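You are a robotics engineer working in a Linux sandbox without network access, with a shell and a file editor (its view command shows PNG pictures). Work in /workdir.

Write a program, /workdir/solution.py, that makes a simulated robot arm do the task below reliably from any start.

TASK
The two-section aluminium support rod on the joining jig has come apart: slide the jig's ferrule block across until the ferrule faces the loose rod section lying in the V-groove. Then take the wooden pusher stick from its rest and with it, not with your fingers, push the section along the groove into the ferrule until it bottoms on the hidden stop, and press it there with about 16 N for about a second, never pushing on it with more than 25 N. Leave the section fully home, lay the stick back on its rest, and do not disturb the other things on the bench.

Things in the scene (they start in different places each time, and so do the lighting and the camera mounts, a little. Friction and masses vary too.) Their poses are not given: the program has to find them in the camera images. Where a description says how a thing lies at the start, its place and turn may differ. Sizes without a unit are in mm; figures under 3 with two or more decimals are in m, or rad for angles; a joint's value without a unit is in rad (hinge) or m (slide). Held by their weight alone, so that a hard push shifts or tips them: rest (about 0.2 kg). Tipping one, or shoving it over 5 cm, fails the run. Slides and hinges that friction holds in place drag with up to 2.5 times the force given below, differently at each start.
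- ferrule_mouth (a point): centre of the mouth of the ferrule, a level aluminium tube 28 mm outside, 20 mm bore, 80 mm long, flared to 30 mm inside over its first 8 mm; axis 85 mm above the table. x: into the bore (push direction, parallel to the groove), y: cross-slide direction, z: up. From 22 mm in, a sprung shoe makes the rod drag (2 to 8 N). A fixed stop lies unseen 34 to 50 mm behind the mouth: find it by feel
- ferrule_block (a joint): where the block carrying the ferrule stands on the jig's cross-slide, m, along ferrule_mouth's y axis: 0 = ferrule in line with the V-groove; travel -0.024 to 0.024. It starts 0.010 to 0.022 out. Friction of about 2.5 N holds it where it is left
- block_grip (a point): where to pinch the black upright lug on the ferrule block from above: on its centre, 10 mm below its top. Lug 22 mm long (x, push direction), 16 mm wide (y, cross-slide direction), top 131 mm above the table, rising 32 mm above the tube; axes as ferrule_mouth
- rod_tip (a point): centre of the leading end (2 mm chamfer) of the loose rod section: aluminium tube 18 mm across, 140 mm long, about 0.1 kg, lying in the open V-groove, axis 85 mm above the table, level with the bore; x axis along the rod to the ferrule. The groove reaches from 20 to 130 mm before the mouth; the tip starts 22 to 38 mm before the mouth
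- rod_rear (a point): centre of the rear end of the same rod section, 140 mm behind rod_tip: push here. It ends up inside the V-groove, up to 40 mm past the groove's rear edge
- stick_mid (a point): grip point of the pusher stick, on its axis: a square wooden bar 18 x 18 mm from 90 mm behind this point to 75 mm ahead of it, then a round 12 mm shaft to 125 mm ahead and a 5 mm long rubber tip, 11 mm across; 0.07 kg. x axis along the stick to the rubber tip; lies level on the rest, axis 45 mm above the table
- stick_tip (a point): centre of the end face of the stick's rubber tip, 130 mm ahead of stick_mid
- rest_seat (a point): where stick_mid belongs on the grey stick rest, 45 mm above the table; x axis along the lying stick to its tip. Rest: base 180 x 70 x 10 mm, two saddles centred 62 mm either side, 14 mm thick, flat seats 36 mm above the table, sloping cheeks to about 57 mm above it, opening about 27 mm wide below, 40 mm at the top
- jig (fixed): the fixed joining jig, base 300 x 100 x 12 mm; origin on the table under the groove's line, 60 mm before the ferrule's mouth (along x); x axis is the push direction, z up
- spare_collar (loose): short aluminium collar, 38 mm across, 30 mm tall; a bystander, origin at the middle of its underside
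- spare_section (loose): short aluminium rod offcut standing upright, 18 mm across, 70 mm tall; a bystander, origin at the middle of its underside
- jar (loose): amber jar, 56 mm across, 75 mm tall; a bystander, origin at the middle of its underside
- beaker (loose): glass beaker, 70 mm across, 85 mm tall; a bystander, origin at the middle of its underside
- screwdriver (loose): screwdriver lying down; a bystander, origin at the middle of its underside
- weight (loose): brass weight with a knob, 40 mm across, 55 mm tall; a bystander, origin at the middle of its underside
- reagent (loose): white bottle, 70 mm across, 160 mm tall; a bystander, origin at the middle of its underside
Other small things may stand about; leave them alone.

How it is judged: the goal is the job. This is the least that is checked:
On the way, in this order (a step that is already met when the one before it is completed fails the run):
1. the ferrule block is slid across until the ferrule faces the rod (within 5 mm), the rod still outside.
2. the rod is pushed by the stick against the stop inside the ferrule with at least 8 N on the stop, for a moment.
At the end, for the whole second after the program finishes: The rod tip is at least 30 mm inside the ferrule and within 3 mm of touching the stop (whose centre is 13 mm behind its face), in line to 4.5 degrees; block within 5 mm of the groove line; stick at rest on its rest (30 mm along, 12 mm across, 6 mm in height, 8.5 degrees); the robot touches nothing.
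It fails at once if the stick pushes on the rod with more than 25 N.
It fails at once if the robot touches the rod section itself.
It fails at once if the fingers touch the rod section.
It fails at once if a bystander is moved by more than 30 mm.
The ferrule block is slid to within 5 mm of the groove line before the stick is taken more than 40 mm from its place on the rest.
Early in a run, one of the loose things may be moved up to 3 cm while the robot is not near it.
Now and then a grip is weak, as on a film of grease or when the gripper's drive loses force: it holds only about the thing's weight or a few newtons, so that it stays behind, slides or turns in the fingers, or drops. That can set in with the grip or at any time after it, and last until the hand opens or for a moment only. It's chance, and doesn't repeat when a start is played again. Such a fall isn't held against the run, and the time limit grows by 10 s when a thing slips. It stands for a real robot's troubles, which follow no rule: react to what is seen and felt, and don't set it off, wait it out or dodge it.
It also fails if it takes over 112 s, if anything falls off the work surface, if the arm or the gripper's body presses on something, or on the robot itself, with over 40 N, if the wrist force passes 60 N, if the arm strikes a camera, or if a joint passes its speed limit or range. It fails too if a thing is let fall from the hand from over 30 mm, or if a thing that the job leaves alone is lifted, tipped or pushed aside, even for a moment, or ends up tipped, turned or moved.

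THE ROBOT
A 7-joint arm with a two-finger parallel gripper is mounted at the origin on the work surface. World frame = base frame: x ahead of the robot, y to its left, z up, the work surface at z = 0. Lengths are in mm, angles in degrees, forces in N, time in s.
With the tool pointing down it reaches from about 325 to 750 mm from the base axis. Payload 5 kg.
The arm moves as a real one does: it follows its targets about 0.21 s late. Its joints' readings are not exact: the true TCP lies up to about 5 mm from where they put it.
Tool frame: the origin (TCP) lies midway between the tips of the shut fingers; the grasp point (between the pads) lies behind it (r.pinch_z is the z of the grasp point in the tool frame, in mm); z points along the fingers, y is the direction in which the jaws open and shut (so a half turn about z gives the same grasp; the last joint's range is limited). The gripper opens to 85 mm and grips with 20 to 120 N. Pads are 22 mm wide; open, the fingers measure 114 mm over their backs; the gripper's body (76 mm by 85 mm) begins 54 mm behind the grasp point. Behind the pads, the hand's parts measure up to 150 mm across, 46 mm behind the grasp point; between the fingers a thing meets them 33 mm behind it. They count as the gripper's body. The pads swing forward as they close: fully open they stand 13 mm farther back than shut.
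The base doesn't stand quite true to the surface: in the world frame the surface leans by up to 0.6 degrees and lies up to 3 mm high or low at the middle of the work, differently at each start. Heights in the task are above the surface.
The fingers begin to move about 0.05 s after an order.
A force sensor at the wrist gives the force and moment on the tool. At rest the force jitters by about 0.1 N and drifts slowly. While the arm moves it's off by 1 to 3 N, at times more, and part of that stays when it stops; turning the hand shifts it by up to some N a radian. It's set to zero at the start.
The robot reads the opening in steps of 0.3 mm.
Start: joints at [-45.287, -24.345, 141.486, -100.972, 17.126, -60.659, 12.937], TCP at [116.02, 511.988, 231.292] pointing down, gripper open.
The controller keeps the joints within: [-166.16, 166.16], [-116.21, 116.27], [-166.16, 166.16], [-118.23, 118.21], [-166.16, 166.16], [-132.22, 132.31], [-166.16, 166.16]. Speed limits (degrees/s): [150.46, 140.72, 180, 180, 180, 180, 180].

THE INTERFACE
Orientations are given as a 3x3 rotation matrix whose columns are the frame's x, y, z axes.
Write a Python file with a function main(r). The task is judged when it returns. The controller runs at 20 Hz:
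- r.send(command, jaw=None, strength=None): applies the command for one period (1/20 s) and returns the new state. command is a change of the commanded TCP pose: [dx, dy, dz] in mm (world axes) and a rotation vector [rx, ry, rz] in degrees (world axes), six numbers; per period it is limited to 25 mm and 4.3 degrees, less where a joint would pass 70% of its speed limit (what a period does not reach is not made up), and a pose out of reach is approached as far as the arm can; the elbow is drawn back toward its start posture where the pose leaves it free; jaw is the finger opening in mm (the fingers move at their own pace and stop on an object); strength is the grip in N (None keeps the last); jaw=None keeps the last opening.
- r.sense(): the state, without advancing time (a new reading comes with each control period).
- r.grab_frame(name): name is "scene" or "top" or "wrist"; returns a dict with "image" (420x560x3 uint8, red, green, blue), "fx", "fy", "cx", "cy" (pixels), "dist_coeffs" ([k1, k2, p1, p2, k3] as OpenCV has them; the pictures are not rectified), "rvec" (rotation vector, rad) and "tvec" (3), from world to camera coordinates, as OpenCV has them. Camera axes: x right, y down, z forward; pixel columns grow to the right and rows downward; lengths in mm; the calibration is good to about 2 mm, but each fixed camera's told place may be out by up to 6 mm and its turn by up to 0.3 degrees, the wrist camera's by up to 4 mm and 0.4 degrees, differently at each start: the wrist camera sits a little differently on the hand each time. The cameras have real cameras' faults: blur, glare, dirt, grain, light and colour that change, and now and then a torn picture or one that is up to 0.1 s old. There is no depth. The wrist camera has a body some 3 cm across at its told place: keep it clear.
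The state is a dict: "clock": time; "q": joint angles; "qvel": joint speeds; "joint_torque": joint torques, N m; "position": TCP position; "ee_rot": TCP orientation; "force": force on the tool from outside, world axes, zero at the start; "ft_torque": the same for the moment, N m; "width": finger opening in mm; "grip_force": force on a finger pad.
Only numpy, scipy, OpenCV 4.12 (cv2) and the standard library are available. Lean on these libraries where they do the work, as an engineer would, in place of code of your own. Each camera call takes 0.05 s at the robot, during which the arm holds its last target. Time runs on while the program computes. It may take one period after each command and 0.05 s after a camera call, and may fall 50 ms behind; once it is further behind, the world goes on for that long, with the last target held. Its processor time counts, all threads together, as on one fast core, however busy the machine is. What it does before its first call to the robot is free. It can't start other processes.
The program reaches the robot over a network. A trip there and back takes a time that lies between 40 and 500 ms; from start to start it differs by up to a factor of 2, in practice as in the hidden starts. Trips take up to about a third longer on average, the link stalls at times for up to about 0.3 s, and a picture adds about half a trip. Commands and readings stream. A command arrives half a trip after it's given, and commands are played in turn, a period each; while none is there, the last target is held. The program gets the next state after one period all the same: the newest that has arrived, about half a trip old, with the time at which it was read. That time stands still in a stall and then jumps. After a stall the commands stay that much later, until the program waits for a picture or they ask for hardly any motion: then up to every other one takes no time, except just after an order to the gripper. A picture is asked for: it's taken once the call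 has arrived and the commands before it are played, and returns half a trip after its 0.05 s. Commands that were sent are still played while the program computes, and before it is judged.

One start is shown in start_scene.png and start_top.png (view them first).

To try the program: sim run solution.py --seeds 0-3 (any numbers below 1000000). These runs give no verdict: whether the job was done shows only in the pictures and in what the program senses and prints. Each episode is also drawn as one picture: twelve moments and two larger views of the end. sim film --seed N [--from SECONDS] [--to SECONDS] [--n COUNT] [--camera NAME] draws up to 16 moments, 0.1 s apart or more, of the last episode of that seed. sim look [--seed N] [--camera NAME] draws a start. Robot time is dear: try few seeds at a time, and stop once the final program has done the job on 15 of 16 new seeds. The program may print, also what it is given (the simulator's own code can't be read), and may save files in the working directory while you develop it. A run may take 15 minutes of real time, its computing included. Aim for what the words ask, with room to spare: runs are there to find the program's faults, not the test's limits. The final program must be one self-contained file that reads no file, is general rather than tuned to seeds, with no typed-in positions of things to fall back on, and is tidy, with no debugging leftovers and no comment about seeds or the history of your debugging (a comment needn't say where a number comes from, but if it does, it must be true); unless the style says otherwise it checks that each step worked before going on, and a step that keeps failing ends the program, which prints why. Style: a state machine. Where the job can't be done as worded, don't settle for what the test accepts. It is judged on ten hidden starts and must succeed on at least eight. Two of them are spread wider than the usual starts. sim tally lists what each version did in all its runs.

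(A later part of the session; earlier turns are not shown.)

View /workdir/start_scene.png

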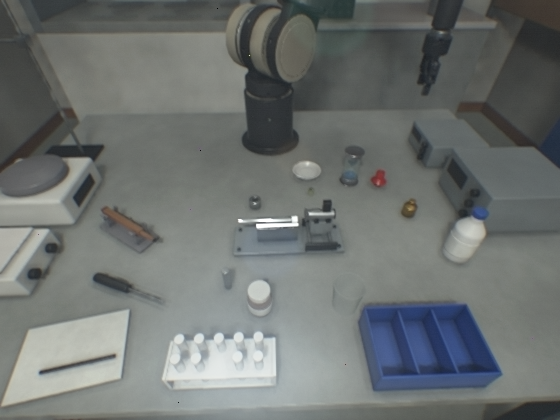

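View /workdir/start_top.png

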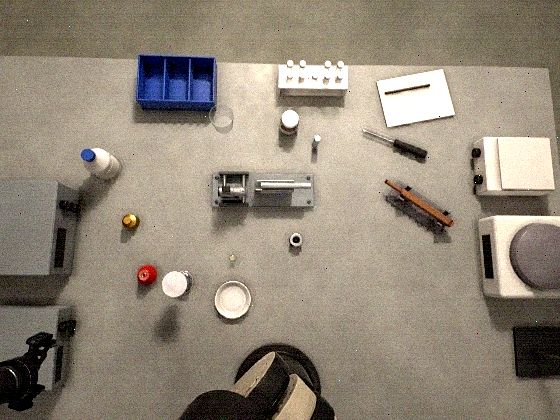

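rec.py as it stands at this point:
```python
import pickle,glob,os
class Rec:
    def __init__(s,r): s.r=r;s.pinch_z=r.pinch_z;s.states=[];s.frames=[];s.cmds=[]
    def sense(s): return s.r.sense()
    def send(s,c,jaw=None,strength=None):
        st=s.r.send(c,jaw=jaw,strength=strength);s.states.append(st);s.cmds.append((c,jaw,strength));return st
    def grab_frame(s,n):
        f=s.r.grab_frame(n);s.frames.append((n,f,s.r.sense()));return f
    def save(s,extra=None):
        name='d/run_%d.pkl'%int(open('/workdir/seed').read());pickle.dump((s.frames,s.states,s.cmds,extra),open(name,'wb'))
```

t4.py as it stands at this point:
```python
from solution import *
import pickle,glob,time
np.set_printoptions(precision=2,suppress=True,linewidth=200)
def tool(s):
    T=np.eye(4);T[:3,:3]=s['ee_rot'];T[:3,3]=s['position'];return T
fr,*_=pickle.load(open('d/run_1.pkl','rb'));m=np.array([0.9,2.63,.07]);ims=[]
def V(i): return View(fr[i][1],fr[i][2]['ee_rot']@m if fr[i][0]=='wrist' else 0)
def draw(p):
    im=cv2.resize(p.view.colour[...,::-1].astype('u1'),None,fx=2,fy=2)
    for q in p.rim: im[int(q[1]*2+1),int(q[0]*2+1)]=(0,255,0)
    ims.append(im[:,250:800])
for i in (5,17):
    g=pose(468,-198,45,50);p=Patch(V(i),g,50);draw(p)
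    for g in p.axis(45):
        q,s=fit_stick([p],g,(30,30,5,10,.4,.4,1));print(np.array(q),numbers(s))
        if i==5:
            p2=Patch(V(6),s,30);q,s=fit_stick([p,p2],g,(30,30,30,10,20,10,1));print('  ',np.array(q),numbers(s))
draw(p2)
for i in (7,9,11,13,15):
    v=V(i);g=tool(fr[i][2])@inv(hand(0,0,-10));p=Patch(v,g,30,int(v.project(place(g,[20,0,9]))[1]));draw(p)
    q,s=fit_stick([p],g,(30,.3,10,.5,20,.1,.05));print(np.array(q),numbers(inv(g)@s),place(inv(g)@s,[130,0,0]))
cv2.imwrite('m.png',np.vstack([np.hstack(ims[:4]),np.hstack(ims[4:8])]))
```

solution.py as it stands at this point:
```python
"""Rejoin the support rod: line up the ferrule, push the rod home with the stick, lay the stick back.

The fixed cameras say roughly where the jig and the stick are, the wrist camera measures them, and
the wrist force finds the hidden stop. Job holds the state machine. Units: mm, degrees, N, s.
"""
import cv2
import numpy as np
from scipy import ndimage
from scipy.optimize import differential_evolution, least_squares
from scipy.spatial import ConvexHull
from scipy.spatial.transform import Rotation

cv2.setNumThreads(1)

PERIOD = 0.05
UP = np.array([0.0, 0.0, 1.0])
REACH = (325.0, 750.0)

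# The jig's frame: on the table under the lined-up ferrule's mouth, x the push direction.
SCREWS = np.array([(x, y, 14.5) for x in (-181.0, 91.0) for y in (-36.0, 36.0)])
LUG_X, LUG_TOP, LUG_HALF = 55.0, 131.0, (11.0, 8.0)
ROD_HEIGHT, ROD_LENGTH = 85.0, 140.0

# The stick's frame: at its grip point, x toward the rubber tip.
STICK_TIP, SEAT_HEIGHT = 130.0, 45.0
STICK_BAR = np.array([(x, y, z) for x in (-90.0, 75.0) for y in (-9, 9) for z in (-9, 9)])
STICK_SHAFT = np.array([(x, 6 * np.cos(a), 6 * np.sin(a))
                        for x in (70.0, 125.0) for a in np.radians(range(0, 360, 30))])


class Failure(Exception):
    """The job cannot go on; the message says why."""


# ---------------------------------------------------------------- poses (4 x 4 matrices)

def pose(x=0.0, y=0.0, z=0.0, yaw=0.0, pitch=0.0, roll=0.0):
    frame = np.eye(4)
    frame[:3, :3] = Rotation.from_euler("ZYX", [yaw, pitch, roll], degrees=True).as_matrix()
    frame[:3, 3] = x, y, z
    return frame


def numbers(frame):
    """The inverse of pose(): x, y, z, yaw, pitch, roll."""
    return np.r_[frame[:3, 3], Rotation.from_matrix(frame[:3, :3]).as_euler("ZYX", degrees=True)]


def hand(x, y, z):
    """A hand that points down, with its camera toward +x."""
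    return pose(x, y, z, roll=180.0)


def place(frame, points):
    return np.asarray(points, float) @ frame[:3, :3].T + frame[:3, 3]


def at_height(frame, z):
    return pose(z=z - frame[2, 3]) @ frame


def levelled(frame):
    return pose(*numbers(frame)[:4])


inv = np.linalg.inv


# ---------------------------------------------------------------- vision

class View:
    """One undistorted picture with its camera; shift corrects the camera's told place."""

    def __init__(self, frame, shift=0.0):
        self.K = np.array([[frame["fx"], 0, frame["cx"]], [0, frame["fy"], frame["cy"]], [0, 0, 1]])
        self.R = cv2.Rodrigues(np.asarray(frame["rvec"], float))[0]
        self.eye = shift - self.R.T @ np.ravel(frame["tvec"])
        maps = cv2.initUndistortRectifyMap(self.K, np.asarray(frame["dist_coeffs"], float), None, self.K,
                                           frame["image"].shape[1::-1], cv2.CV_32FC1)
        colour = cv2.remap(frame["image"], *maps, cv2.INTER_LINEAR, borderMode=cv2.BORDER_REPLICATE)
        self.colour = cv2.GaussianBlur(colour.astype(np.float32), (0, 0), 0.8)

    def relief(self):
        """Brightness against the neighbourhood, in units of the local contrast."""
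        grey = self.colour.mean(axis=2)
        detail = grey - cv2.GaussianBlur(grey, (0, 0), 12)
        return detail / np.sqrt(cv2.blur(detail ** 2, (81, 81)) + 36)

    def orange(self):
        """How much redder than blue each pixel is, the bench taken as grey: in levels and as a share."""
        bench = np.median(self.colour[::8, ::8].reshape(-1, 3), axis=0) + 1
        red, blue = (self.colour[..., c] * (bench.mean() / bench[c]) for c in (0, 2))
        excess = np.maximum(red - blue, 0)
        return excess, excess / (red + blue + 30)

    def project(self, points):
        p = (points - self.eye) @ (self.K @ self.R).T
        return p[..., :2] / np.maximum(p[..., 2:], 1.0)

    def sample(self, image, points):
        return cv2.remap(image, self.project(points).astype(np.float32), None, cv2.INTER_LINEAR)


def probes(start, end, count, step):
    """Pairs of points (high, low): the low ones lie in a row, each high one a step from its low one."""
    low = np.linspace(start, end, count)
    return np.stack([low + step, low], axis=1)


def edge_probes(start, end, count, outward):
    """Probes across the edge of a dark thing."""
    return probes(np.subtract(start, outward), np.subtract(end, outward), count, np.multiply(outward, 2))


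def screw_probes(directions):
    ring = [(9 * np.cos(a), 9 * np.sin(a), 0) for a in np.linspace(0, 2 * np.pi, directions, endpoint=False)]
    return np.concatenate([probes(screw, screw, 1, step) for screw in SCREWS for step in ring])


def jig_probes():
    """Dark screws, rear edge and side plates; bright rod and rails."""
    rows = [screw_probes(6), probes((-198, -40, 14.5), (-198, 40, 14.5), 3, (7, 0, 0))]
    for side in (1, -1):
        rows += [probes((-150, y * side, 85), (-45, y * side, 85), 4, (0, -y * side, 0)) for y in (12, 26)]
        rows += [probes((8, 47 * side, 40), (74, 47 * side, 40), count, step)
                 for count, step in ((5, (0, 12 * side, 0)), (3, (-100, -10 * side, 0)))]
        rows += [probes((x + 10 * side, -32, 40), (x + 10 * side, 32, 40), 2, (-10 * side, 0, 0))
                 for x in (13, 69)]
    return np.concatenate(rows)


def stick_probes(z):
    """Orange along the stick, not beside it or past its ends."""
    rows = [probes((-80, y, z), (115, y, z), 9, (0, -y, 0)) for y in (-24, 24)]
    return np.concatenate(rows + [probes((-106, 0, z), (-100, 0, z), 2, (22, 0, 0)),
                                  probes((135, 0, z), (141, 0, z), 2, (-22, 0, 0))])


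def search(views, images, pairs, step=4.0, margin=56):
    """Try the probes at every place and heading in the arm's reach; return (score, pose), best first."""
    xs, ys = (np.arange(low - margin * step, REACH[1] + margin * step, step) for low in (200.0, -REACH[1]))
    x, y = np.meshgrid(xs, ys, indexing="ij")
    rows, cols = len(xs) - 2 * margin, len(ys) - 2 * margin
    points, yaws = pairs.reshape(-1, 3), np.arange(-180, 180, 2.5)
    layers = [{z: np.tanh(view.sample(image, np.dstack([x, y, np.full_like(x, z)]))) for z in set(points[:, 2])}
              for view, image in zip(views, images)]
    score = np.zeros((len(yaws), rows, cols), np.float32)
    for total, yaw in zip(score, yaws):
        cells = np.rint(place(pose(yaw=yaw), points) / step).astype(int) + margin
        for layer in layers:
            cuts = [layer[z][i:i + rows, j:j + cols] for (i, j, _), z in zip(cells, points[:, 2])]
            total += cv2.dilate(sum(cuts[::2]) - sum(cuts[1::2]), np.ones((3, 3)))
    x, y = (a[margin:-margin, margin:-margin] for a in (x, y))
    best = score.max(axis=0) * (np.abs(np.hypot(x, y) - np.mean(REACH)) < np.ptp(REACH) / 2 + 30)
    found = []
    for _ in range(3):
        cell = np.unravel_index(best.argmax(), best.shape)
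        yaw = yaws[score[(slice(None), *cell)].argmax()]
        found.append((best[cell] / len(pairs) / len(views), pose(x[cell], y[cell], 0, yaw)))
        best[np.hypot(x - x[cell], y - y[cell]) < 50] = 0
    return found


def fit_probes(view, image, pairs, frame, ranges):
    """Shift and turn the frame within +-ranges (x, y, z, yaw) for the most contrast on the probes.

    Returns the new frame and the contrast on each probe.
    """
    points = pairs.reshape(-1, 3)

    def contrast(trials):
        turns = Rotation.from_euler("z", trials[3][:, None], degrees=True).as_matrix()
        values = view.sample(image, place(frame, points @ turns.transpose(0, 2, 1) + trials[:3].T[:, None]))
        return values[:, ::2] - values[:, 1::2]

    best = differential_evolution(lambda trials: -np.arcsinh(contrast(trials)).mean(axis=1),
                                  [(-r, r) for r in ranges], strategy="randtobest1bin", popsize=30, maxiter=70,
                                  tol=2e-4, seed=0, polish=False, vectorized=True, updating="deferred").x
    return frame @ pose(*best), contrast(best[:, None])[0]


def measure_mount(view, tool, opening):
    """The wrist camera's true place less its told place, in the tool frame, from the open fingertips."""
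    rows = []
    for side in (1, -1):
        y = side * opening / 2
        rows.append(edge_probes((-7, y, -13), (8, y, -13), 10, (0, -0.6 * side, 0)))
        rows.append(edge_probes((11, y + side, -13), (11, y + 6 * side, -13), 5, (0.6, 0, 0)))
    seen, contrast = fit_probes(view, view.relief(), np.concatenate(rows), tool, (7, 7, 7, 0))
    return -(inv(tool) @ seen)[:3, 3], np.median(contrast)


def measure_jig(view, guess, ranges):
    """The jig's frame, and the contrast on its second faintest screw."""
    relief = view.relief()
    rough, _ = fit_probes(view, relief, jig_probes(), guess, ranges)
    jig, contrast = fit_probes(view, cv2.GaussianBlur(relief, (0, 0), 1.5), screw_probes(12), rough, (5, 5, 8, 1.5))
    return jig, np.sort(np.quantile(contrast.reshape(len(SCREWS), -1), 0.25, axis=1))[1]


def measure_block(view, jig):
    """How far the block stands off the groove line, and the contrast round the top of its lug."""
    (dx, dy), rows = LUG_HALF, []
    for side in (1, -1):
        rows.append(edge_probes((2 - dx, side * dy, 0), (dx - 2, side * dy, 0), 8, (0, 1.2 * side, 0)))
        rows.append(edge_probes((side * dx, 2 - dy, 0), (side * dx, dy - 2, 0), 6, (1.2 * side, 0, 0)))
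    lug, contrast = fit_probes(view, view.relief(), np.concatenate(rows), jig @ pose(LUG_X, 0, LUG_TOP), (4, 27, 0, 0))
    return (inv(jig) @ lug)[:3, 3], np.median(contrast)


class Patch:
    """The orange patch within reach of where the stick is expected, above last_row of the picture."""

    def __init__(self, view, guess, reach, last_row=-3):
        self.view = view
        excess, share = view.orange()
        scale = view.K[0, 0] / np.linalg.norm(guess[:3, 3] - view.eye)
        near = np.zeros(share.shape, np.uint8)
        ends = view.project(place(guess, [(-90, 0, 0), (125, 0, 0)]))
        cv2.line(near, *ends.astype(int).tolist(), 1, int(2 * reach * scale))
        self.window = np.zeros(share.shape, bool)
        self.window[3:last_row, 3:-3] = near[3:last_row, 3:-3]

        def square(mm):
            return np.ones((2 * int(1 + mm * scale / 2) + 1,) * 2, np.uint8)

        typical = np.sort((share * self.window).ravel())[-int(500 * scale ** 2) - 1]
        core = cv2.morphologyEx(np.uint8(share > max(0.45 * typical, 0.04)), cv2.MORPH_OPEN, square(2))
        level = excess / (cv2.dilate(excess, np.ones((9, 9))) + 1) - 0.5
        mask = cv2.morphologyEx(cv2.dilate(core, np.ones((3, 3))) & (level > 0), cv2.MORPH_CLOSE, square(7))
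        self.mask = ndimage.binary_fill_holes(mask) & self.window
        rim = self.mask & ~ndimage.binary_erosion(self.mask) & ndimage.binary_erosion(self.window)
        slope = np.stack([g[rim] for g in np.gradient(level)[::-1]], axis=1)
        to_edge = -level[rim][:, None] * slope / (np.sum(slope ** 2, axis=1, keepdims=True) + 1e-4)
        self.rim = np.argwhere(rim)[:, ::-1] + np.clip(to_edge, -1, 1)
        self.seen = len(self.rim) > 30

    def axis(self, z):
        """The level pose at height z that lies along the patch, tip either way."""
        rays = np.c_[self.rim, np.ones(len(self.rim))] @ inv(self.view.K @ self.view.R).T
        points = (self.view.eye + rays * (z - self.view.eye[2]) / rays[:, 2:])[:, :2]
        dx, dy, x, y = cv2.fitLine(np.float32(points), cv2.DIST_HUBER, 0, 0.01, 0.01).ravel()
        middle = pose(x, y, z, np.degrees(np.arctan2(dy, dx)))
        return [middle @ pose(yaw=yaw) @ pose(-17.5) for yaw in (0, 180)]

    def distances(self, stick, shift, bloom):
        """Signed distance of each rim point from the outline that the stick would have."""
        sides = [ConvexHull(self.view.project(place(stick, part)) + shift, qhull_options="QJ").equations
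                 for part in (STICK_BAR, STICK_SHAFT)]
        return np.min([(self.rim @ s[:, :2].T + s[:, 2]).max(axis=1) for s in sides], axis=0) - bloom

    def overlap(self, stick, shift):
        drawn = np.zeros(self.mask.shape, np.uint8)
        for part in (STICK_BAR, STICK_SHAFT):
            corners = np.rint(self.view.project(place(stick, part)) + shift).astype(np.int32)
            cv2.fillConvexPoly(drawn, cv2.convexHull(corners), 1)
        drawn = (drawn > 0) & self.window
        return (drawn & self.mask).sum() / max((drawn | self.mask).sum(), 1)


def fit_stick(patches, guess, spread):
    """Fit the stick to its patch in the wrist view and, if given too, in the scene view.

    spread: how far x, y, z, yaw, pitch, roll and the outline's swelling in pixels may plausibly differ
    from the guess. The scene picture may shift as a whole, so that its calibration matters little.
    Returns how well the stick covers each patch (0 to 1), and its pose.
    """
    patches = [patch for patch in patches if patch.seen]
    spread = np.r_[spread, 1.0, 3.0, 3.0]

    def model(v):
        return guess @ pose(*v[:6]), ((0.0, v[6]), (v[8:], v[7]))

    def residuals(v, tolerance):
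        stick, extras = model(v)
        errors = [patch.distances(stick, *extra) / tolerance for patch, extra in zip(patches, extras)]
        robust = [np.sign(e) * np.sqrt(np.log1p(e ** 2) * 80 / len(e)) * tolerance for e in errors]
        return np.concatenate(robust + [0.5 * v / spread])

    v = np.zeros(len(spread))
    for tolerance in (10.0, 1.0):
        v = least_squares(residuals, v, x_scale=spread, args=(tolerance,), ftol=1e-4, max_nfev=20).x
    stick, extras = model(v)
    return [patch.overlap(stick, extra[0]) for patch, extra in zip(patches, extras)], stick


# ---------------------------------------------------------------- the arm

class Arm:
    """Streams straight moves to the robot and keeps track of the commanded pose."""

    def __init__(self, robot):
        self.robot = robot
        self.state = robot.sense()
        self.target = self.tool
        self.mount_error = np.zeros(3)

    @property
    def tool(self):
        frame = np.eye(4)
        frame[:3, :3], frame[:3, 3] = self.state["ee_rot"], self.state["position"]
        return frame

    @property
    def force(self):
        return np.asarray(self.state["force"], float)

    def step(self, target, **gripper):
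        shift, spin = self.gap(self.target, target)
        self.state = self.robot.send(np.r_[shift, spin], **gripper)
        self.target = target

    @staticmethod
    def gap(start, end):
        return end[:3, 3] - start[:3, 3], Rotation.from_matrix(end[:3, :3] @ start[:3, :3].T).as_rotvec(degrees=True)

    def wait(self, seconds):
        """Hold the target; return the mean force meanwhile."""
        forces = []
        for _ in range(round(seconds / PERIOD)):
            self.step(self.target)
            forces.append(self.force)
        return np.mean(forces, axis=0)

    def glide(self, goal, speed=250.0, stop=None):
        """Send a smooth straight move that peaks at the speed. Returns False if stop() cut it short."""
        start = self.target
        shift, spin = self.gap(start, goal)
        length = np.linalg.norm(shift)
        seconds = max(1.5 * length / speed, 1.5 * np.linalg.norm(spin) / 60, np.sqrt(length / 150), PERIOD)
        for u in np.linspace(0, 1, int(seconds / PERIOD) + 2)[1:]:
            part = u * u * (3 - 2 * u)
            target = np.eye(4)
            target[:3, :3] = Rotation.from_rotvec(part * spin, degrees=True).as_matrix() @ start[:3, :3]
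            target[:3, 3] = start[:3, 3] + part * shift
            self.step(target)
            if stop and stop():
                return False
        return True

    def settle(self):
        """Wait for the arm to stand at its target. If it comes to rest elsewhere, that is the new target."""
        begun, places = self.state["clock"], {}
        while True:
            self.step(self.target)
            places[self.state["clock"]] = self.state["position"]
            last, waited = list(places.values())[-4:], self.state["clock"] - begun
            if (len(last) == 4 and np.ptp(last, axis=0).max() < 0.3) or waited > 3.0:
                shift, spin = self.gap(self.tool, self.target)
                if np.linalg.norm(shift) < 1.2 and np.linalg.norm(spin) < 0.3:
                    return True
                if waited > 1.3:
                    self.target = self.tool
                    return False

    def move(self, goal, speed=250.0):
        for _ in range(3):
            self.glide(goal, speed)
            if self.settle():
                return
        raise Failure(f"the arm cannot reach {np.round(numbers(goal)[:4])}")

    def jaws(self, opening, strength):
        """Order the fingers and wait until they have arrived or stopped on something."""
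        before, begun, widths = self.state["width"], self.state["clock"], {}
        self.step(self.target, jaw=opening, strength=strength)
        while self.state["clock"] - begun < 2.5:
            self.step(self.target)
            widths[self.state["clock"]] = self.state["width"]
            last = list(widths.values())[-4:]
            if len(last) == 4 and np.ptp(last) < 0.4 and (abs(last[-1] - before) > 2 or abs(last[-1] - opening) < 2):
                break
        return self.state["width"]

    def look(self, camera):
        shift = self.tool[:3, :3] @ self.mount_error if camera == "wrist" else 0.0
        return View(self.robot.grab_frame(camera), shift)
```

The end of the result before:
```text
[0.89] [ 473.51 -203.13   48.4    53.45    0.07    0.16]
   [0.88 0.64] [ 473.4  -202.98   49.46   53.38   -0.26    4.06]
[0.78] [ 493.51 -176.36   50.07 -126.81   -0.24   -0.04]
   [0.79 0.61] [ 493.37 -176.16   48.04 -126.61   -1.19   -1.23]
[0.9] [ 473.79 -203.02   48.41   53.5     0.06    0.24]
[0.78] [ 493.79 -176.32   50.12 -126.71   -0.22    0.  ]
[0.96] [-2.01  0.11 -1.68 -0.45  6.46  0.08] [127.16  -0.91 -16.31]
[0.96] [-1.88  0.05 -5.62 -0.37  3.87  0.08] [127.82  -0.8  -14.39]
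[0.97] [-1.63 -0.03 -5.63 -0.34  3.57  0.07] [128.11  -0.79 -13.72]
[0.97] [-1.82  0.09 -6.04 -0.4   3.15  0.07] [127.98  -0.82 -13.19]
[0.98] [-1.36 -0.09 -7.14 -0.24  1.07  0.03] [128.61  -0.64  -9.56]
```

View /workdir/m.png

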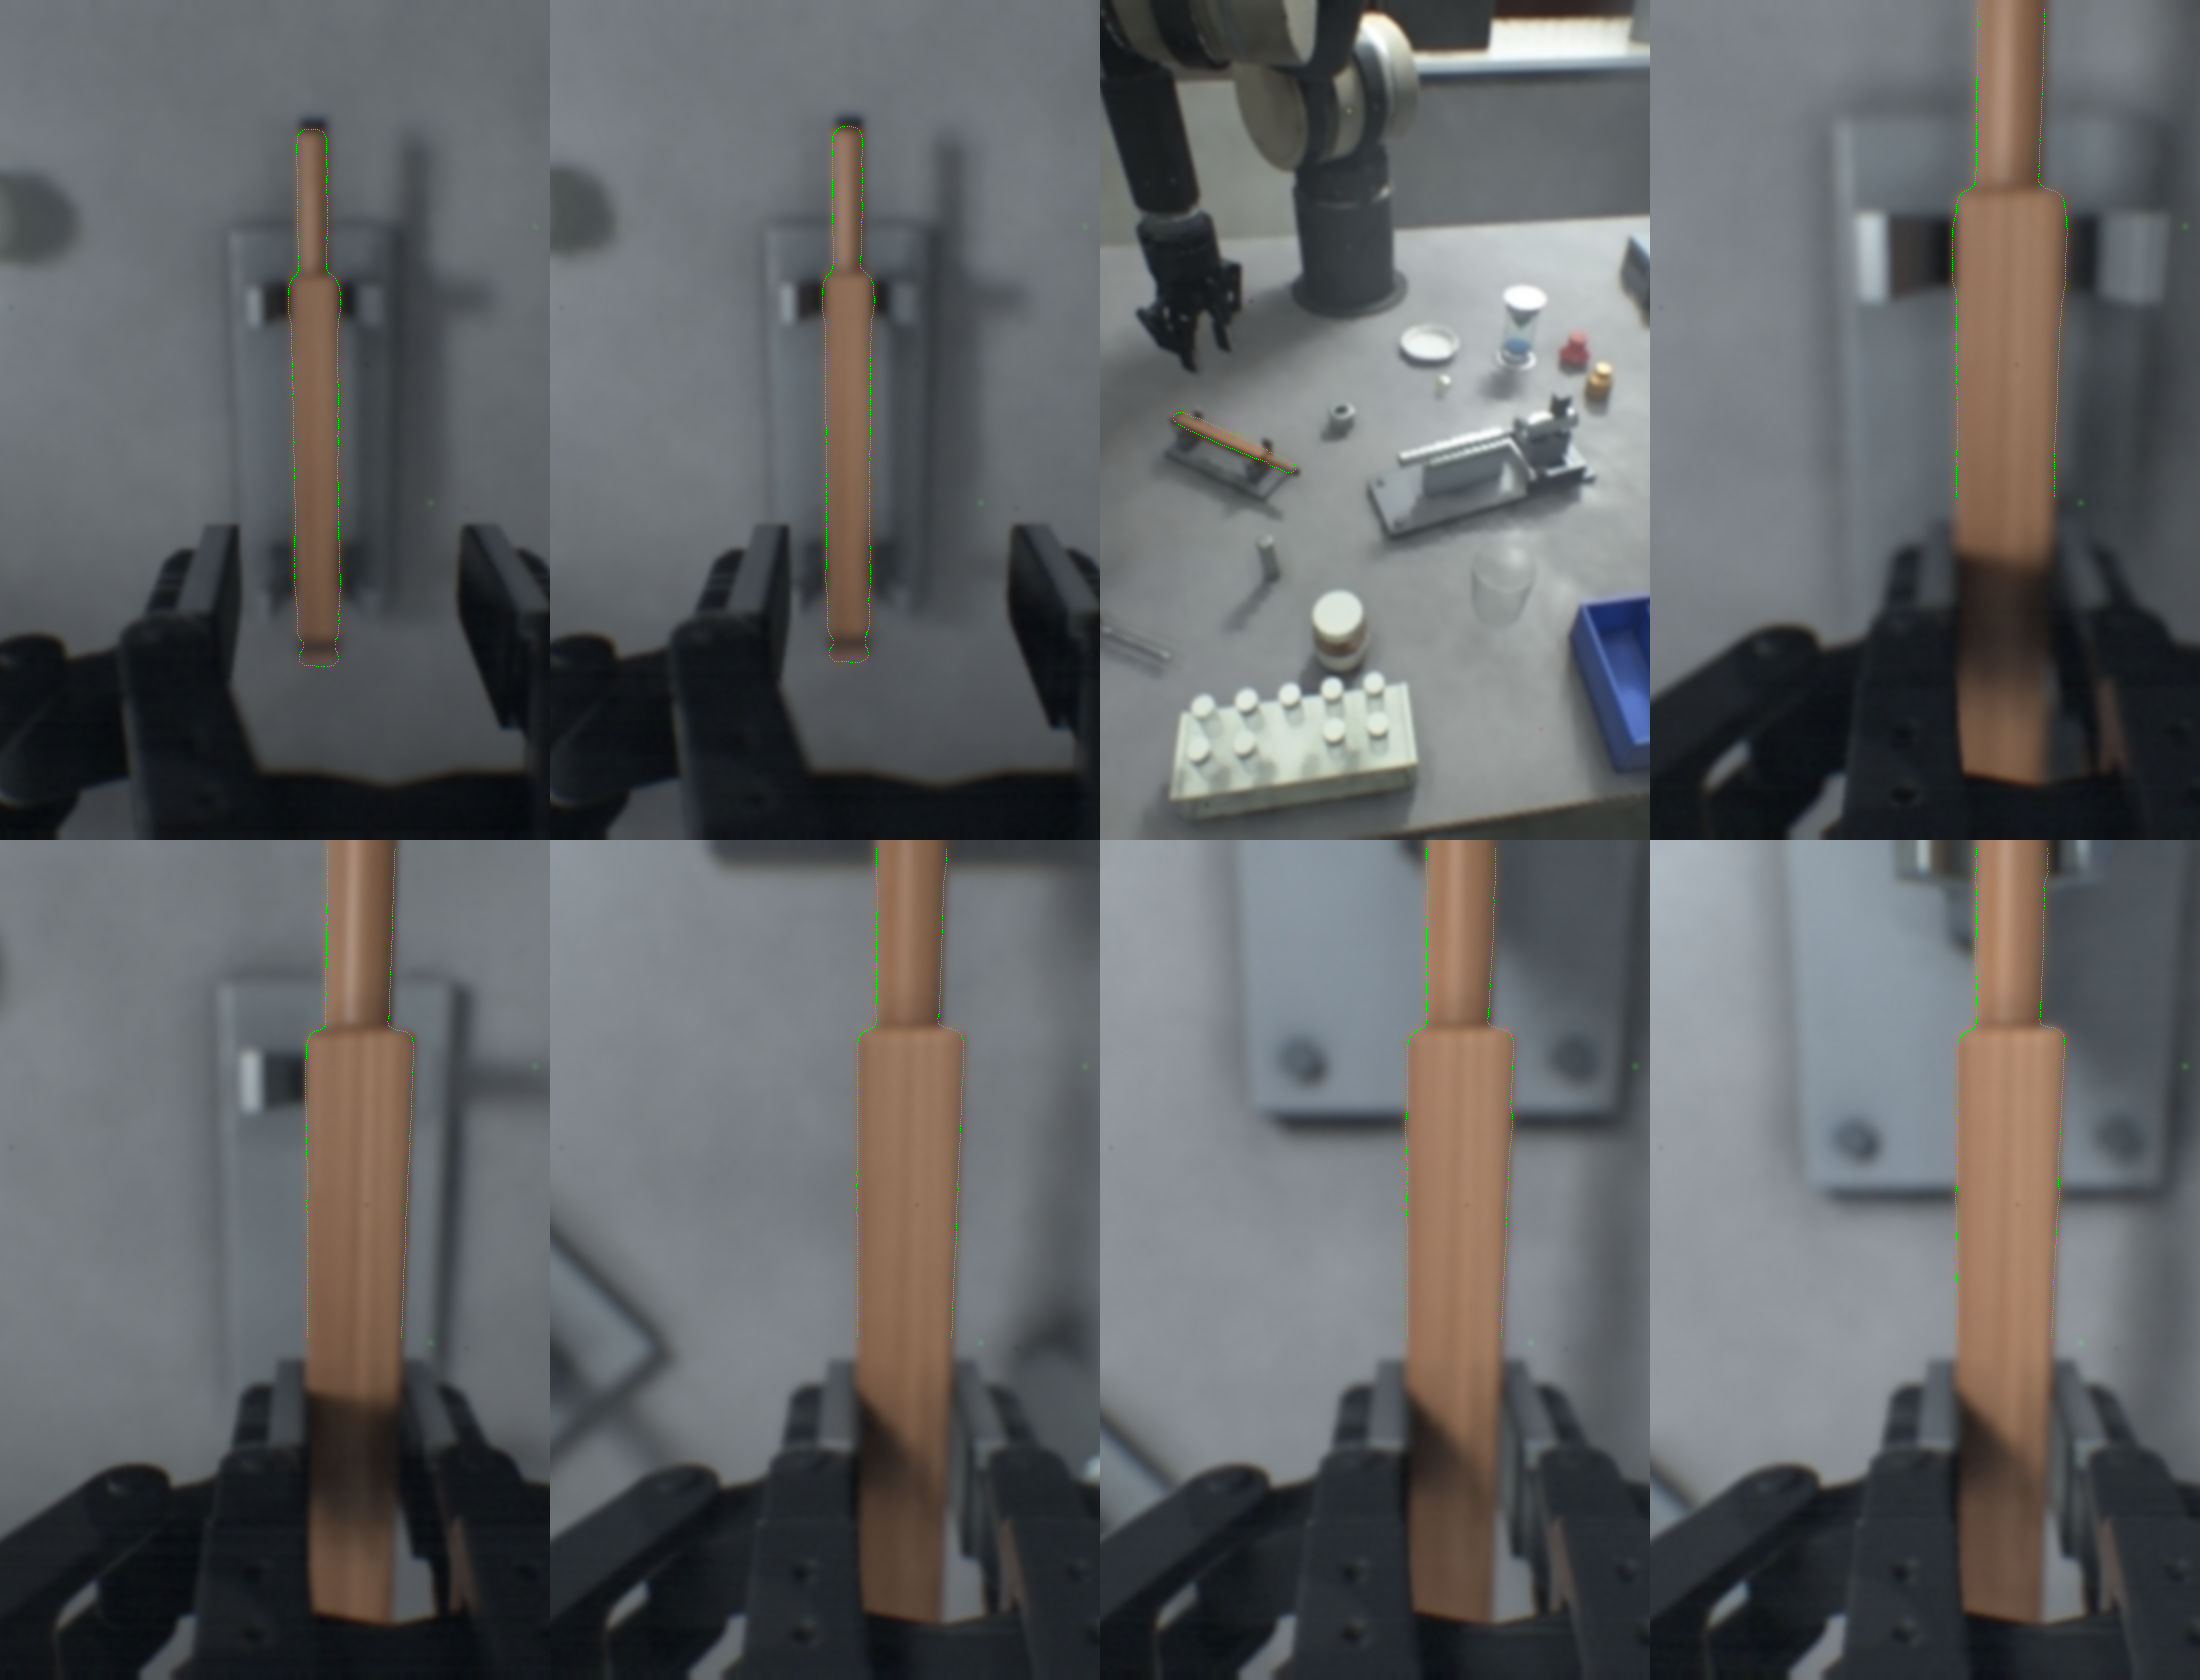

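```bash
cd /workdir; for g in 1.6 2.2 2.8; do echo g $g; sed -e "s/return excess, excess/return np.maximum((red\/255)**$g-(blue\/255)**$g,0)*2000, excess/" solution.py > sol_g.py; sed 's/from solution/from sol_g/' t4.py > t4g.py; python3 t4g.py; done
```

```text
g 1.6
[0.87] [ 473.2  -203.44   48.28   53.42    0.1     0.14]
   [0.83 0.58] [ 473.04 -203.34   49.99   53.37   -0.69    4.4 ]
[0.77] [ 493.34 -176.43   50.41 -126.79   -0.25   -0.05]
   [0.77 0.55] [ 493.33 -176.12   48.86 -126.7    -1.19   -1.23]
[0.89] [ 473.5  -203.28   48.48   53.47    0.1     0.26]
[0.77] [ 493.48 -176.61   50.07 -126.71   -0.23    0.  ]
[0.96] [-2.05  0.09 -3.28 -0.44  5.31  0.09] [127.39  -0.9  -15.31]
[0.97] [-1.9   0.07 -6.54 -0.38  3.44  0.08] [127.86  -0.79 -14.34]
[0.98] [-1.64  0.03 -5.7  -0.35  3.44  0.07] [128.13  -0.77 -13.49]
[0.98] [-1.85  0.18 -5.6  -0.45  3.79  0.08] [127.86  -0.85 -14.2 ]
[0.98] [-1.56  0.05 -6.02 -0.37  2.78  0.05] [128.29  -0.79 -12.32]
g 2.2
[0.86] [ 473.02 -203.52   48.56   53.41    0.17    0.18]
   [0.81 0.51] [ 472.96 -203.27   50.71   53.39   -0.55    5.68]
[0.75] [ 492.7  -177.2    49.19 -126.83   -0.28   -0.06]
   [0.76 0.49] [ 492.58 -177.06   46.85 -126.72   -1.37   -1.21]
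[0.84] [ 473.24 -203.47   48.64   53.46    0.13    0.29]
[0.75] [ 492.87 -177.3    49.16 -126.75   -0.25    0.01]
[0.96] [-1.99  0.06 -5.35 -0.45  4.51  0.09] [127.6   -0.96 -15.58]
[0.98] [-1.95  0.1  -7.32 -0.43  3.85  0.08] [127.75  -0.86 -16.06]
[0.97] [-1.65  0.11 -5.76 -0.4   3.77  0.08] [128.07  -0.8  -14.32]
[0.97] [-1.89  0.27 -5.27 -0.52  4.78  0.08] [127.65  -0.91 -16.12]
[0.97] [-1.72  0.17 -5.21 -0.5   4.75  0.07] [127.83  -0.96 -15.98]
g 2.8
[0.81] [ 472.8  -203.69   48.64   53.36    0.17    0.12]
   [0.74 0.5 ] [ 472.84 -203.2    52.59   53.52   -1.02    8.63]
[0.72] [ 491.96 -178.13   47.95 -126.89   -0.27   -0.06]
   [0.73 0.43] [ 491.87 -177.91   46.48 -126.76   -0.96   -1.23]
[0.8] [ 473.01 -203.69   48.69   53.39    0.1     0.19]
[0.71] [ 492.53 -177.66   48.73 -126.82   -0.27   -0.01]
[0.96] [-2.06  0.   -7.66 -0.48  4.02  0.08] [127.61  -1.08 -16.78]
[0.97] [-2.08  0.15 -7.32 -0.5   5.73  0.09] [127.27  -0.99 -20.3 ]
[0.97] [-1.63  0.19 -5.75 -0.46  4.61  0.08] [127.95  -0.86 -16.2 ]
[0.97] [-1.87  0.36 -4.9  -0.61  6.25  0.09] [127.35  -1.02 -19.06]
[0.97] [-1.74  0.27 -4.66 -0.63  6.81  0.08] [127.33  -1.15 -20.07]
```

```bash
cd /workdir; python3 - <<'E'
s=open('solution.py').read()
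s=s.replace('''the bench taken as grey: in levels and as a share."""''','''the bench taken as grey: in light, and as a share."""''')
s=s.replace("return excess, excess / (red + blue + 30)","return excess * (red + blue) / 32, excess / (red + blue + 30)")
s=s.replace('''STICK_BAR = np.array([(x, y, z) for x in (-90.0, 75.0) for y in (-9, 9) for z in (-9, 9)])
STICK_SHAFT = np.array([(x, 6 * np.cos(a), 6 * np.sin(a))''','''# Its shaded edges make it look a little slimmer than it is.
STICK_BAR = np.array([(x, y, z) for x in (-90.0, 75.0) for y in (-8.6, 8.6) for z in (-8.6, 8.6)])
STICK_SHAFT = np.array([(x, 5.5 * np.cos(a), 5.5 * np.sin(a))''')
s=s.replace('''        y = side * opening / 2
        rows.append(edge_probes((-7, y, -13), (8, y, -13), 10, (0, -0.6 * side, 0)))
        rows.append(edge_probes((11, y + side, -13), (11, y + 6 * side, -13), 5, (0.6, 0, 0)))''','''        x, y, z = FINGERTIP_X, side * opening / 2, FINGERTIP_Z
        rows.append(edge_probes((x - 18, y, z), (x - 3, y, z), 10, (0, -0.6 * side, 0)))
        rows.append(edge_probes((x, y + side, z), (x, y + 6 * side, z), 5, (0.6, 0, 0)))''')
s=s.replace('''REACH = (325.0, 750.0)
''','''REACH = (325.0, 750.0)
FINGERTIP_X, FINGERTIP_Z = 8.7, -14.0    # corner of an open fingertip's outline, tool frame
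CAMERA_SIDE = -12.0                      # the hand stands this far aside to put its camera over a line
''')
s=s.replace('''

class Failure''','''
# Gripping. Closing drags the pads downward, so the grip is light until the stick is off its support.
OPEN, AJAR, EMPTY = 85.0, 36.0, 10.0
LIGHT_GRIP, FIRM_GRIP = 20.0, 70.0
CARRY_HEIGHT = 112.0

# Pushing. A depth is how far the rod's tip is inside the ferrule, given the stick is against the rod.
START_DEPTH, CREEP_DEPTH, LAST_DEPTH = -50.0, 28.0, 57.0
PRESS_FORCE, CONTACT_FORCE = 17.0, 12.0
STIFFNESS = 9.0    # N/mm, a little over what the arm shows against the stop
CREEP_STEP = 0.13


class Failure''')
s=s.replace('''        self.mount_error = np.zeros(3)
''','''        self.mount_error = np.zeros(3)
        self.picture_time = 0.0
''')
s=s.replace('''        return View(self.robot.grab_frame(camera), shift)
''','''        return View(self.robot.grab_frame(camera), shift)

    def emptied(self):
        return self.state["width"] < EMPTY
''').replace("        self.picture_time = 0.0\n","")
s+='''

# ---------------------------------------------------------------- the job

class Job:
    """The state machine. Each state does one step, checks it and returns the next state."""

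    MOST_VISITS = 6

    def __init__(self, robot):
        self.arm = Arm(robot)
        self.jig_guesses = []
        self.jig = None           # the jig's frame
        self.block = None         # where the block stands on its slide
        self.stick = None         # where the stick lies, as last seen
        self.seat = None          # where it belongs on the rest
        self.grip = None          # the stick in the tool frame, as gripped
        self.grip_seen = None     # the same as the wrist camera saw it then
        self.aim = 1.5            # the stick's tip rides this far above the rod's axis, clear of the groove
        self.free_force = None    # the force reading with the stick touching nothing
        self.lag = None           # periods from a command to its effect on the force reading
        self.pressed = False

    def run(self):
        state, visits = self.survey, {}
        while state:
            name = state.__name__
            visits[name] = visits.get(name, 0) + 1
            if visits[name] > self.MOST_VISITS:
                raise Failure(f"step '{name}' keeps failing")
            self.say(name)
            state = state()

    def say(self, text):
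        print(f"{self.arm.state['clock']:6.1f} s  {text}")

    # ---- the jig

    def survey(self):
        """Calibrate the wrist camera on the fingers, and find jig and stick in the fixed cameras."""
        arm = self.arm
        views = [arm.look("top"), arm.look("scene")]
        # The two pictures took about three trips; the arm itself is a further five periods late.
        self.lag = int(np.clip(arm.robot.sense()["clock"] - arm.state["clock"], 0.5, 1.8) / 2 / PERIOD) + 5
        arm.mount_error = np.zeros(3)
        fits = [measure_mount(arm.look("wrist"), arm.tool, arm.state["width"]) for _ in range(2)]
        arm.wait(PERIOD)
        if min(contrast for _, contrast in fits) < 0.5 or np.linalg.norm(fits[0][0] - fits[1][0]) > 1.5:
            self.say("the fingertips were not seen clearly")
            return self.survey
        arm.mount_error = (fits[0][0] + fits[1][0]) / 2
        self.jig_guesses = [frame for _, frame in search(views, [v.relief() for v in views], jig_probes())]
        self.stick = search_stick(views, [SEAT_HEIGHT])
        return self.find_jig

    def view_jig(self, guess, ranges):
        """Measure the jig and its block from above; True once two pictures running agree on both."""
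        self.arm.move(guess @ hand(25, CAMERA_SIDE, 240))
        before = None
        for _ in range(4):
            view = self.arm.look("wrist")
            jig, jig_contrast = measure_jig(view, guess, ranges)
            lug, lug_contrast = measure_block(view, jig)
            self.say(f"DBG {numbers(jig)[:4]} {jig_contrast:.2f} {lug} {lug_contrast:.2f}")
            if jig_contrast < 0.3 or lug_contrast < 0.3:
                continue
            now = np.r_[numbers(inv(guess) @ jig)[:4], lug[1]]
            if before is not None and np.all(np.abs(now - before) < (1.5, 1.5, 2.5, 0.6, 1.5)):
                mean = (now + before) / 2
                self.jig, self.block = guess @ pose(*mean[:4]), mean[4]
                return True
            before = now
        return False

    def find_jig(self):
        if not self.view_jig(self.jig_guesses.pop(0), (28, 28, 8, 7)):
            self.say("no jig here")
            return self.find_jig if self.jig_guesses else self.survey
        return self.slide_block

    def slide_block(self):
        """Pinch the lug, take it to the groove line and let go."""
        arm = self.arm
        pinch = LUG_TOP - 17
        arm.step(arm.target, jaw=AJAR, strength=LIGHT_GRIP)
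        arm.glide(self.jig @ hand(LUG_X, self.block, LUG_TOP + 20))
        arm.move(self.jig @ hand(LUG_X, self.block, pinch), 80)
        if arm.jaws(0, LIGHT_GRIP) > EMPTY:
            arm.move(self.jig @ hand(LUG_X, 0, pinch), 25)
        arm.jaws(AJAR, LIGHT_GRIP)
        arm.glide(pose(z=45) @ arm.target)
        arm.step(arm.target, jaw=OPEN)
        return self.check_block

    def check_block(self):
        if not self.view_jig(self.jig, (6, 6, 6, 2)):
            return self.check_block
        self.say(f"the block is {self.block:+.1f} mm off the groove line")
        return self.slide_block if abs(self.block) > 2.5 else self.measure_stick

    # ---- the stick

    def find_stick(self):
        """The stick is not where it was thought to be: rise and search the bench for it."""
        arm = self.arm
        arm.step(arm.target, jaw=OPEN, strength=LIGHT_GRIP)
        arm.move(at_height(arm.target, 250))
        self.stick = search_stick([arm.look("top"), arm.look("scene")], [9.0, SEAT_HEIGHT])
        return self.measure_stick

    def measure_stick(self):
        """Measure the stick from above, and decide whether it needs picking up."""
        arm = self.arm
        for _ in range(3):
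            viewpoint = at_height(levelled(self.stick), 190) @ hand(26, CAMERA_SIDE, 0)
            arm.step(arm.target, jaw=OPEN)
            arm.move(viewpoint)
            overlap, stick = locate_stick(arm.look("wrist"), arm.look("scene"), self.stick)
            self.say(f"DBG {numbers(stick)} {overlap:.2f}")
            if overlap < 0.4:
                break
            shift, spin = arm.gap(levelled(self.stick), levelled(stick))
            self.stick = stick
            if overlap < 0.72 or np.linalg.norm(shift[:2]) > 20 or np.linalg.norm(spin) > 15:
                continue
            if self.seat is None:
                self.seat = levelled(stick)
            if self.pressed and np.all(np.abs(numbers(inv(self.seat) @ stick)[:5]) < (18, 9, 5, 6, 3)):
                self.say("done: the rod is home and the stick is on its rest")
                return None
            return self.pick_stick
        self.say("the stick was not seen clearly")
        return self.find_stick

    def pick_stick(self):
        """Take the stick with the fingertips, which then ride no lower than its underside."""
        arm = self.arm
        x, y, z, yaw, pitch, _ = numbers(self.stick)
        stick = pose(x, y, z, yaw, pitch)
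        grasp = hand(0, 0, -10 if z > 25 else -5)
        arm.step(arm.target, jaw=AJAR, strength=LIGHT_GRIP)
        arm.glide(stick @ pose(z=35) @ grasp)
        arm.move(stick @ grasp, 60)
        if not 14 < arm.jaws(0, LIGHT_GRIP) < 22:
            self.say("the fingers did not close on the stick")
            return self.let_go
        self.grip = inv(grasp)
        self.grip_seen = self.stick_in_hand()
        if self.grip_seen is None:
            return self.let_go
        arm.glide(pose(z=4) @ arm.target, 40)
        arm.step(arm.target, strength=FIRM_GRIP)
        arm.glide(at_height(stick, CARRY_HEIGHT) @ grasp, 150, arm.emptied)
        return self.lay_stick if self.pressed else self.line_up

    def stick_in_hand(self):
        """The stick in the tool frame as the wrist camera sees it, or None."""
        for _ in range(2):
            if self.arm.emptied():
                break
            overlap, stick = locate_held_stick(self.arm.look("wrist"), self.arm.tool @ self.grip)
            self.say(f"DBG held {numbers(inv(self.arm.tool @ self.grip) @ stick)} {overlap:.2f}")
            if overlap > 0.8:
                return inv(self.arm.tool) @ stick
        return None

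    def slip(self, limits):
        """How far the tip has moved in the hand, along the stick and upward; None if over the limits."""
        for _ in range(2):
            seen = self.stick_in_hand()
            if seen is None:
                break
            moved = place(inv(self.grip_seen) @ seen, (STICK_TIP, 0, 0))[::2] - (STICK_TIP, 0)
            self.say(f"DBG slip {moved}")
            if np.all(np.abs(moved) < limits):
                return moved
        self.say("the stick has slipped in the fingers")
        return None

    def let_go(self):
        arm = self.arm
        arm.jaws(AJAR, LIGHT_GRIP)
        arm.glide(arm.target @ pose(z=-45))
        return self.measure_stick

    def lay_stick(self):
        """Carry the stick to its rest and set it down, allowing for any slip in the fingers."""
        arm = self.arm
        arm.glide(at_height(self.seat, CARRY_HEIGHT) @ inv(self.grip), 200, arm.emptied)
        arm.settle()
        goal, self.stick = pose(z=1) @ self.seat @ inv(self.grip), self.seat
        if self.slip((4, 5)) is None:
            if arm.emptied():
                return self.find_stick
            held = locate_slipped_stick(arm.look("wrist"), arm.look("scene"), arm.tool @ self.grip)
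            x, _, z, _, pitch, _ = numbers(inv(arm.tool @ self.grip) @ held)
            self.say(f"it has slid {x:.0f} mm, risen {z:.0f} mm and turned {pitch:.0f} degrees")
            tilt = np.clip(pitch, -25, 25)
            clearance = min(4 + 69 * np.sin(np.radians(abs(pitch - tilt))), 22)
            goal = pose(z=clearance) @ self.seat @ inv(self.grip @ pose(x, 0, z, 0, tilt))
            arm.step(arm.target, strength=LIGHT_GRIP)
            arm.glide(pose(z=CARRY_HEIGHT - SEAT_HEIGHT) @ goal, 100)
        arm.move(goal, 60)
        return self.let_go

    # ---- the push

    def push_pose(self, depth, rise=0.0):
        return self.jig @ pose(depth - ROD_LENGTH - STICK_TIP, 0, ROD_HEIGHT + self.aim + rise) @ inv(self.grip)

    def depth(self):
        return place(inv(self.jig) @ self.arm.target @ self.grip, (STICK_TIP, 0, 0))[0] + ROD_LENGTH

    def push_force(self):
        return (self.free_force - self.arm.force) @ self.jig[:3, 0]

    def line_up(self):
        """Bring the stick in line behind the rod."""
        arm = self.arm
        if not arm.glide(self.push_pose(START_DEPTH, CARRY_HEIGHT - ROD_HEIGHT), 200, arm.emptied):
            self.say("the stick is not in the hand")
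            return self.find_stick
        arm.move(self.push_pose(START_DEPTH), 100)
        if self.slip((3, 4)) is None:
            return self.withdraw
        self.free_force = arm.wait(0.2)
        return self.advance

    def advance(self):
        """Push the rod along the groove and into the ferrule, to just short of the nearest possible stop."""
        arm = self.arm

        def trouble():
            return arm.emptied() or self.push_force() > 14

        if arm.glide(self.push_pose(-5), 50, trouble) and arm.glide(self.push_pose(CREEP_DEPTH), 20, trouble):
            arm.settle()
            return self.press
        if not arm.emptied():
            self.say("the push is blocked short of the stop; the next try will be higher")
            self.aim += 2.0
        return self.withdraw

    def press(self):
        """Creep on until the stop is felt, and hold the pressing force for a second.

        No more travel is ever on its way to the arm than the missing force leaves room for.
        """
        arm = self.arm
        steps, checked, held_since, begun = [], -np.inf, None, arm.state["clock"]
        fresh = True
        while arm.state["clock"] - begun < 35 and self.depth() < LAST_DEPTH and not arm.emptied():
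            force, clock = self.push_force(), arm.state["clock"]
            if force < CONTACT_FORCE and self.depth() > checked + 9:
                arm.wait(0.3)
                if self.slip((3, 10)) is None:
                    return self.withdraw
                steps, checked = [], self.depth()
                arm.wait(PERIOD)
                continue
            if abs(force - PRESS_FORCE) > 1.5:
                held_since = None
            elif held_since is None:
                held_since = clock
            elif clock - held_since > 0.8:
                self.say(f"pressed with {force:.1f} N, {self.depth() - force / STIFFNESS:.0f} mm in")
                self.pressed = True
                return self.withdraw
            room = (PRESS_FORCE - force) / STIFFNESS - sum(steps[-self.lag:])
            steps.append(np.clip(room, -CREEP_STEP, CREEP_STEP) if fresh else 0.0)
            arm.step(arm.target @ pose(steps[-1]))
            fresh = arm.state["clock"] > clock
        self.say("the stop was not felt")
        return self.withdraw

    def withdraw(self):
        """Draw the stick back out of the groove and lift it."""
        arm = self.arm
        clear = min(self.depth(), -5.0 if self.pressed else START_DEPTH)
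        arm.glide(self.push_pose(clear), 100)
        arm.glide(self.push_pose(clear, CARRY_HEIGHT - ROD_HEIGHT), 100)
        return self.find_stick if arm.emptied() else self.lay_stick


def main(r):
    job = Job(r)
    try:
        job.run()
    except Failure as failure:
        job.say(f"stopped: {failure}")
'''
a=s.index("# ---------------------------------------------------------------- the arm")
s=s[:a]+'''def search_stick(views, heights):
    """The stick's rough pose from the fixed cameras; of its two headings, the one the wrist reaches best."""
    images = [5 * view.orange()[1] for view in views]
    found = [(*search(views, images, stick_probes(z))[0], z) for z in heights]
    _, stick, z = max(found, key=lambda item: item[0])
    easy = np.arctan2(stick[1, 3], stick[0, 3]) + np.radians(45)
    if stick[:2, 0] @ (np.cos(easy), np.sin(easy)) < 0:
        stick = stick @ pose(35, yaw=180)
    return at_height(stick, z)


def locate_stick(wrist, scene, guess):
    """Measure a stick that lies below the wrist camera. Returns the overlap with its patch, and its pose."""
    close = Patch(wrist, guess, 55)
    if not close.seen:
        return 0.0, guess
    level = (30, 30, 20, 10, 0.4, 0.4, 1.0)
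    (overlap,), stick = max((fit_stick([close], start, level) for start in close.axis(guess[2, 3])),
                            key=lambda fit: fit[0])
    overlaps, leaning = fit_stick([close, Patch(scene, stick, 50)], stick, (30, 30, 20, 10, 20, 10, 1.0))
    if len(overlaps) == 2 and overlaps[1] > 0.4 and abs(numbers(leaning)[4]) > 3.0:
        return overlaps[0], leaning
    return overlap, stick


def held_patch(wrist, expected):
    """The part of a held stick that shows ahead of the fingers."""
    return Patch(wrist, expected, 25, int(wrist.project(place(expected, (22, 0, 9)))[1]))


def locate_held_stick(wrist, expected):
    """Measure a stick that is between the fingers about as expected."""
    close = held_patch(wrist, expected)
    if not close.seen:
        return 0.0, expected
    (overlap,), stick = fit_stick([close], expected, (30, 0.3, 10, 0.5, 20, 0.1, 0.05))
    return overlap, stick


def locate_slipped_stick(wrist, scene, expected):
    """Measure a stick that may have slid and turned far between the fingers."""
    close, fits = held_patch(wrist, expected), [([0.0], expected)]
    for pitch in (-50, -20, 0, 20, 50):
        start = expected @ pose(pitch=pitch)
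        if close.seen:
            fits.append(fit_stick([close, Patch(scene, start, 60)], start, (30, 0.3, 4, 0.5, 20, 0.1, 0.3)))
    return max(fits, key=lambda fit: sum(fit[0]))[1]


'''+s[a:]
open('solution.py','w').write(s)
E
cat > dev.py <<'E'
import sys; sys.path.insert(0,'/workdir')
import numpy as np, solution
from rec import Rec
np.set_printoptions(precision=2,suppress=True,linewidth=200)
def main(r):
    r=Rec(r); job=solution.Job(r)
    try: job.run()
    except solution.Failure as f: print('STOP',f)
    finally: print('mount',job.arm.mount_error,'lag',job.lag); r.save({'mount':job.arm.mount_error,'jig':job.jig,'seat':job.seat})
E
cat > go.sh <<'E'
for s in "$@"; do echo $s > seed; sim run ${P:-dev.py} --seeds $s; done
E
bash go.sh 2
```

```text
seed 2: stopped at 23.44 s: the force at the wrist passed 60 N (23.44 s, 1.55 s of it while the program computed)
  peaks (forces smoothed over 0.04 s; joint_speed as a share of its limit): {'wrist_N': 78.06, 'joint_speed': 0.3}
  printed:
       0.0 s  survey
       1.3 s  find_jig
       5.9 s  DBG [489.81 252.53  -1.22  78.51] 1.86 [ 53.13  18.47 131.  ] 0.54
       5.9 s  DBG [489.67 252.35  -1.48  78.46] 1.80 [ 53.38  18.33 131.  ] 0.49
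       5.9 s  slide_block
      12.6 s  check_block
      14.5 s  DBG [489.69 252.52  -1.46  78.43] 1.81 [ 53.64  -0.85 131.  ] 0.41
      14.5 s  DBG [489.66 252.52  -1.03  78.38] 1.73 [ 53.22  -0.92 131.  ] 0.41
      14.5 s  the block is -0.9 mm off the groove line
      14.5 s  measure_stick
      20.7 s  DBG [ 420.12 -402.49   42.42   47.69   -0.05    0.08] 0.93
      20.7 s  pick_stick
    mount [ 2.35 -0.72 -1.14] lag 10
seed 2 drawn, picture: /workdir/pics/film_21_2.png
1 run
```

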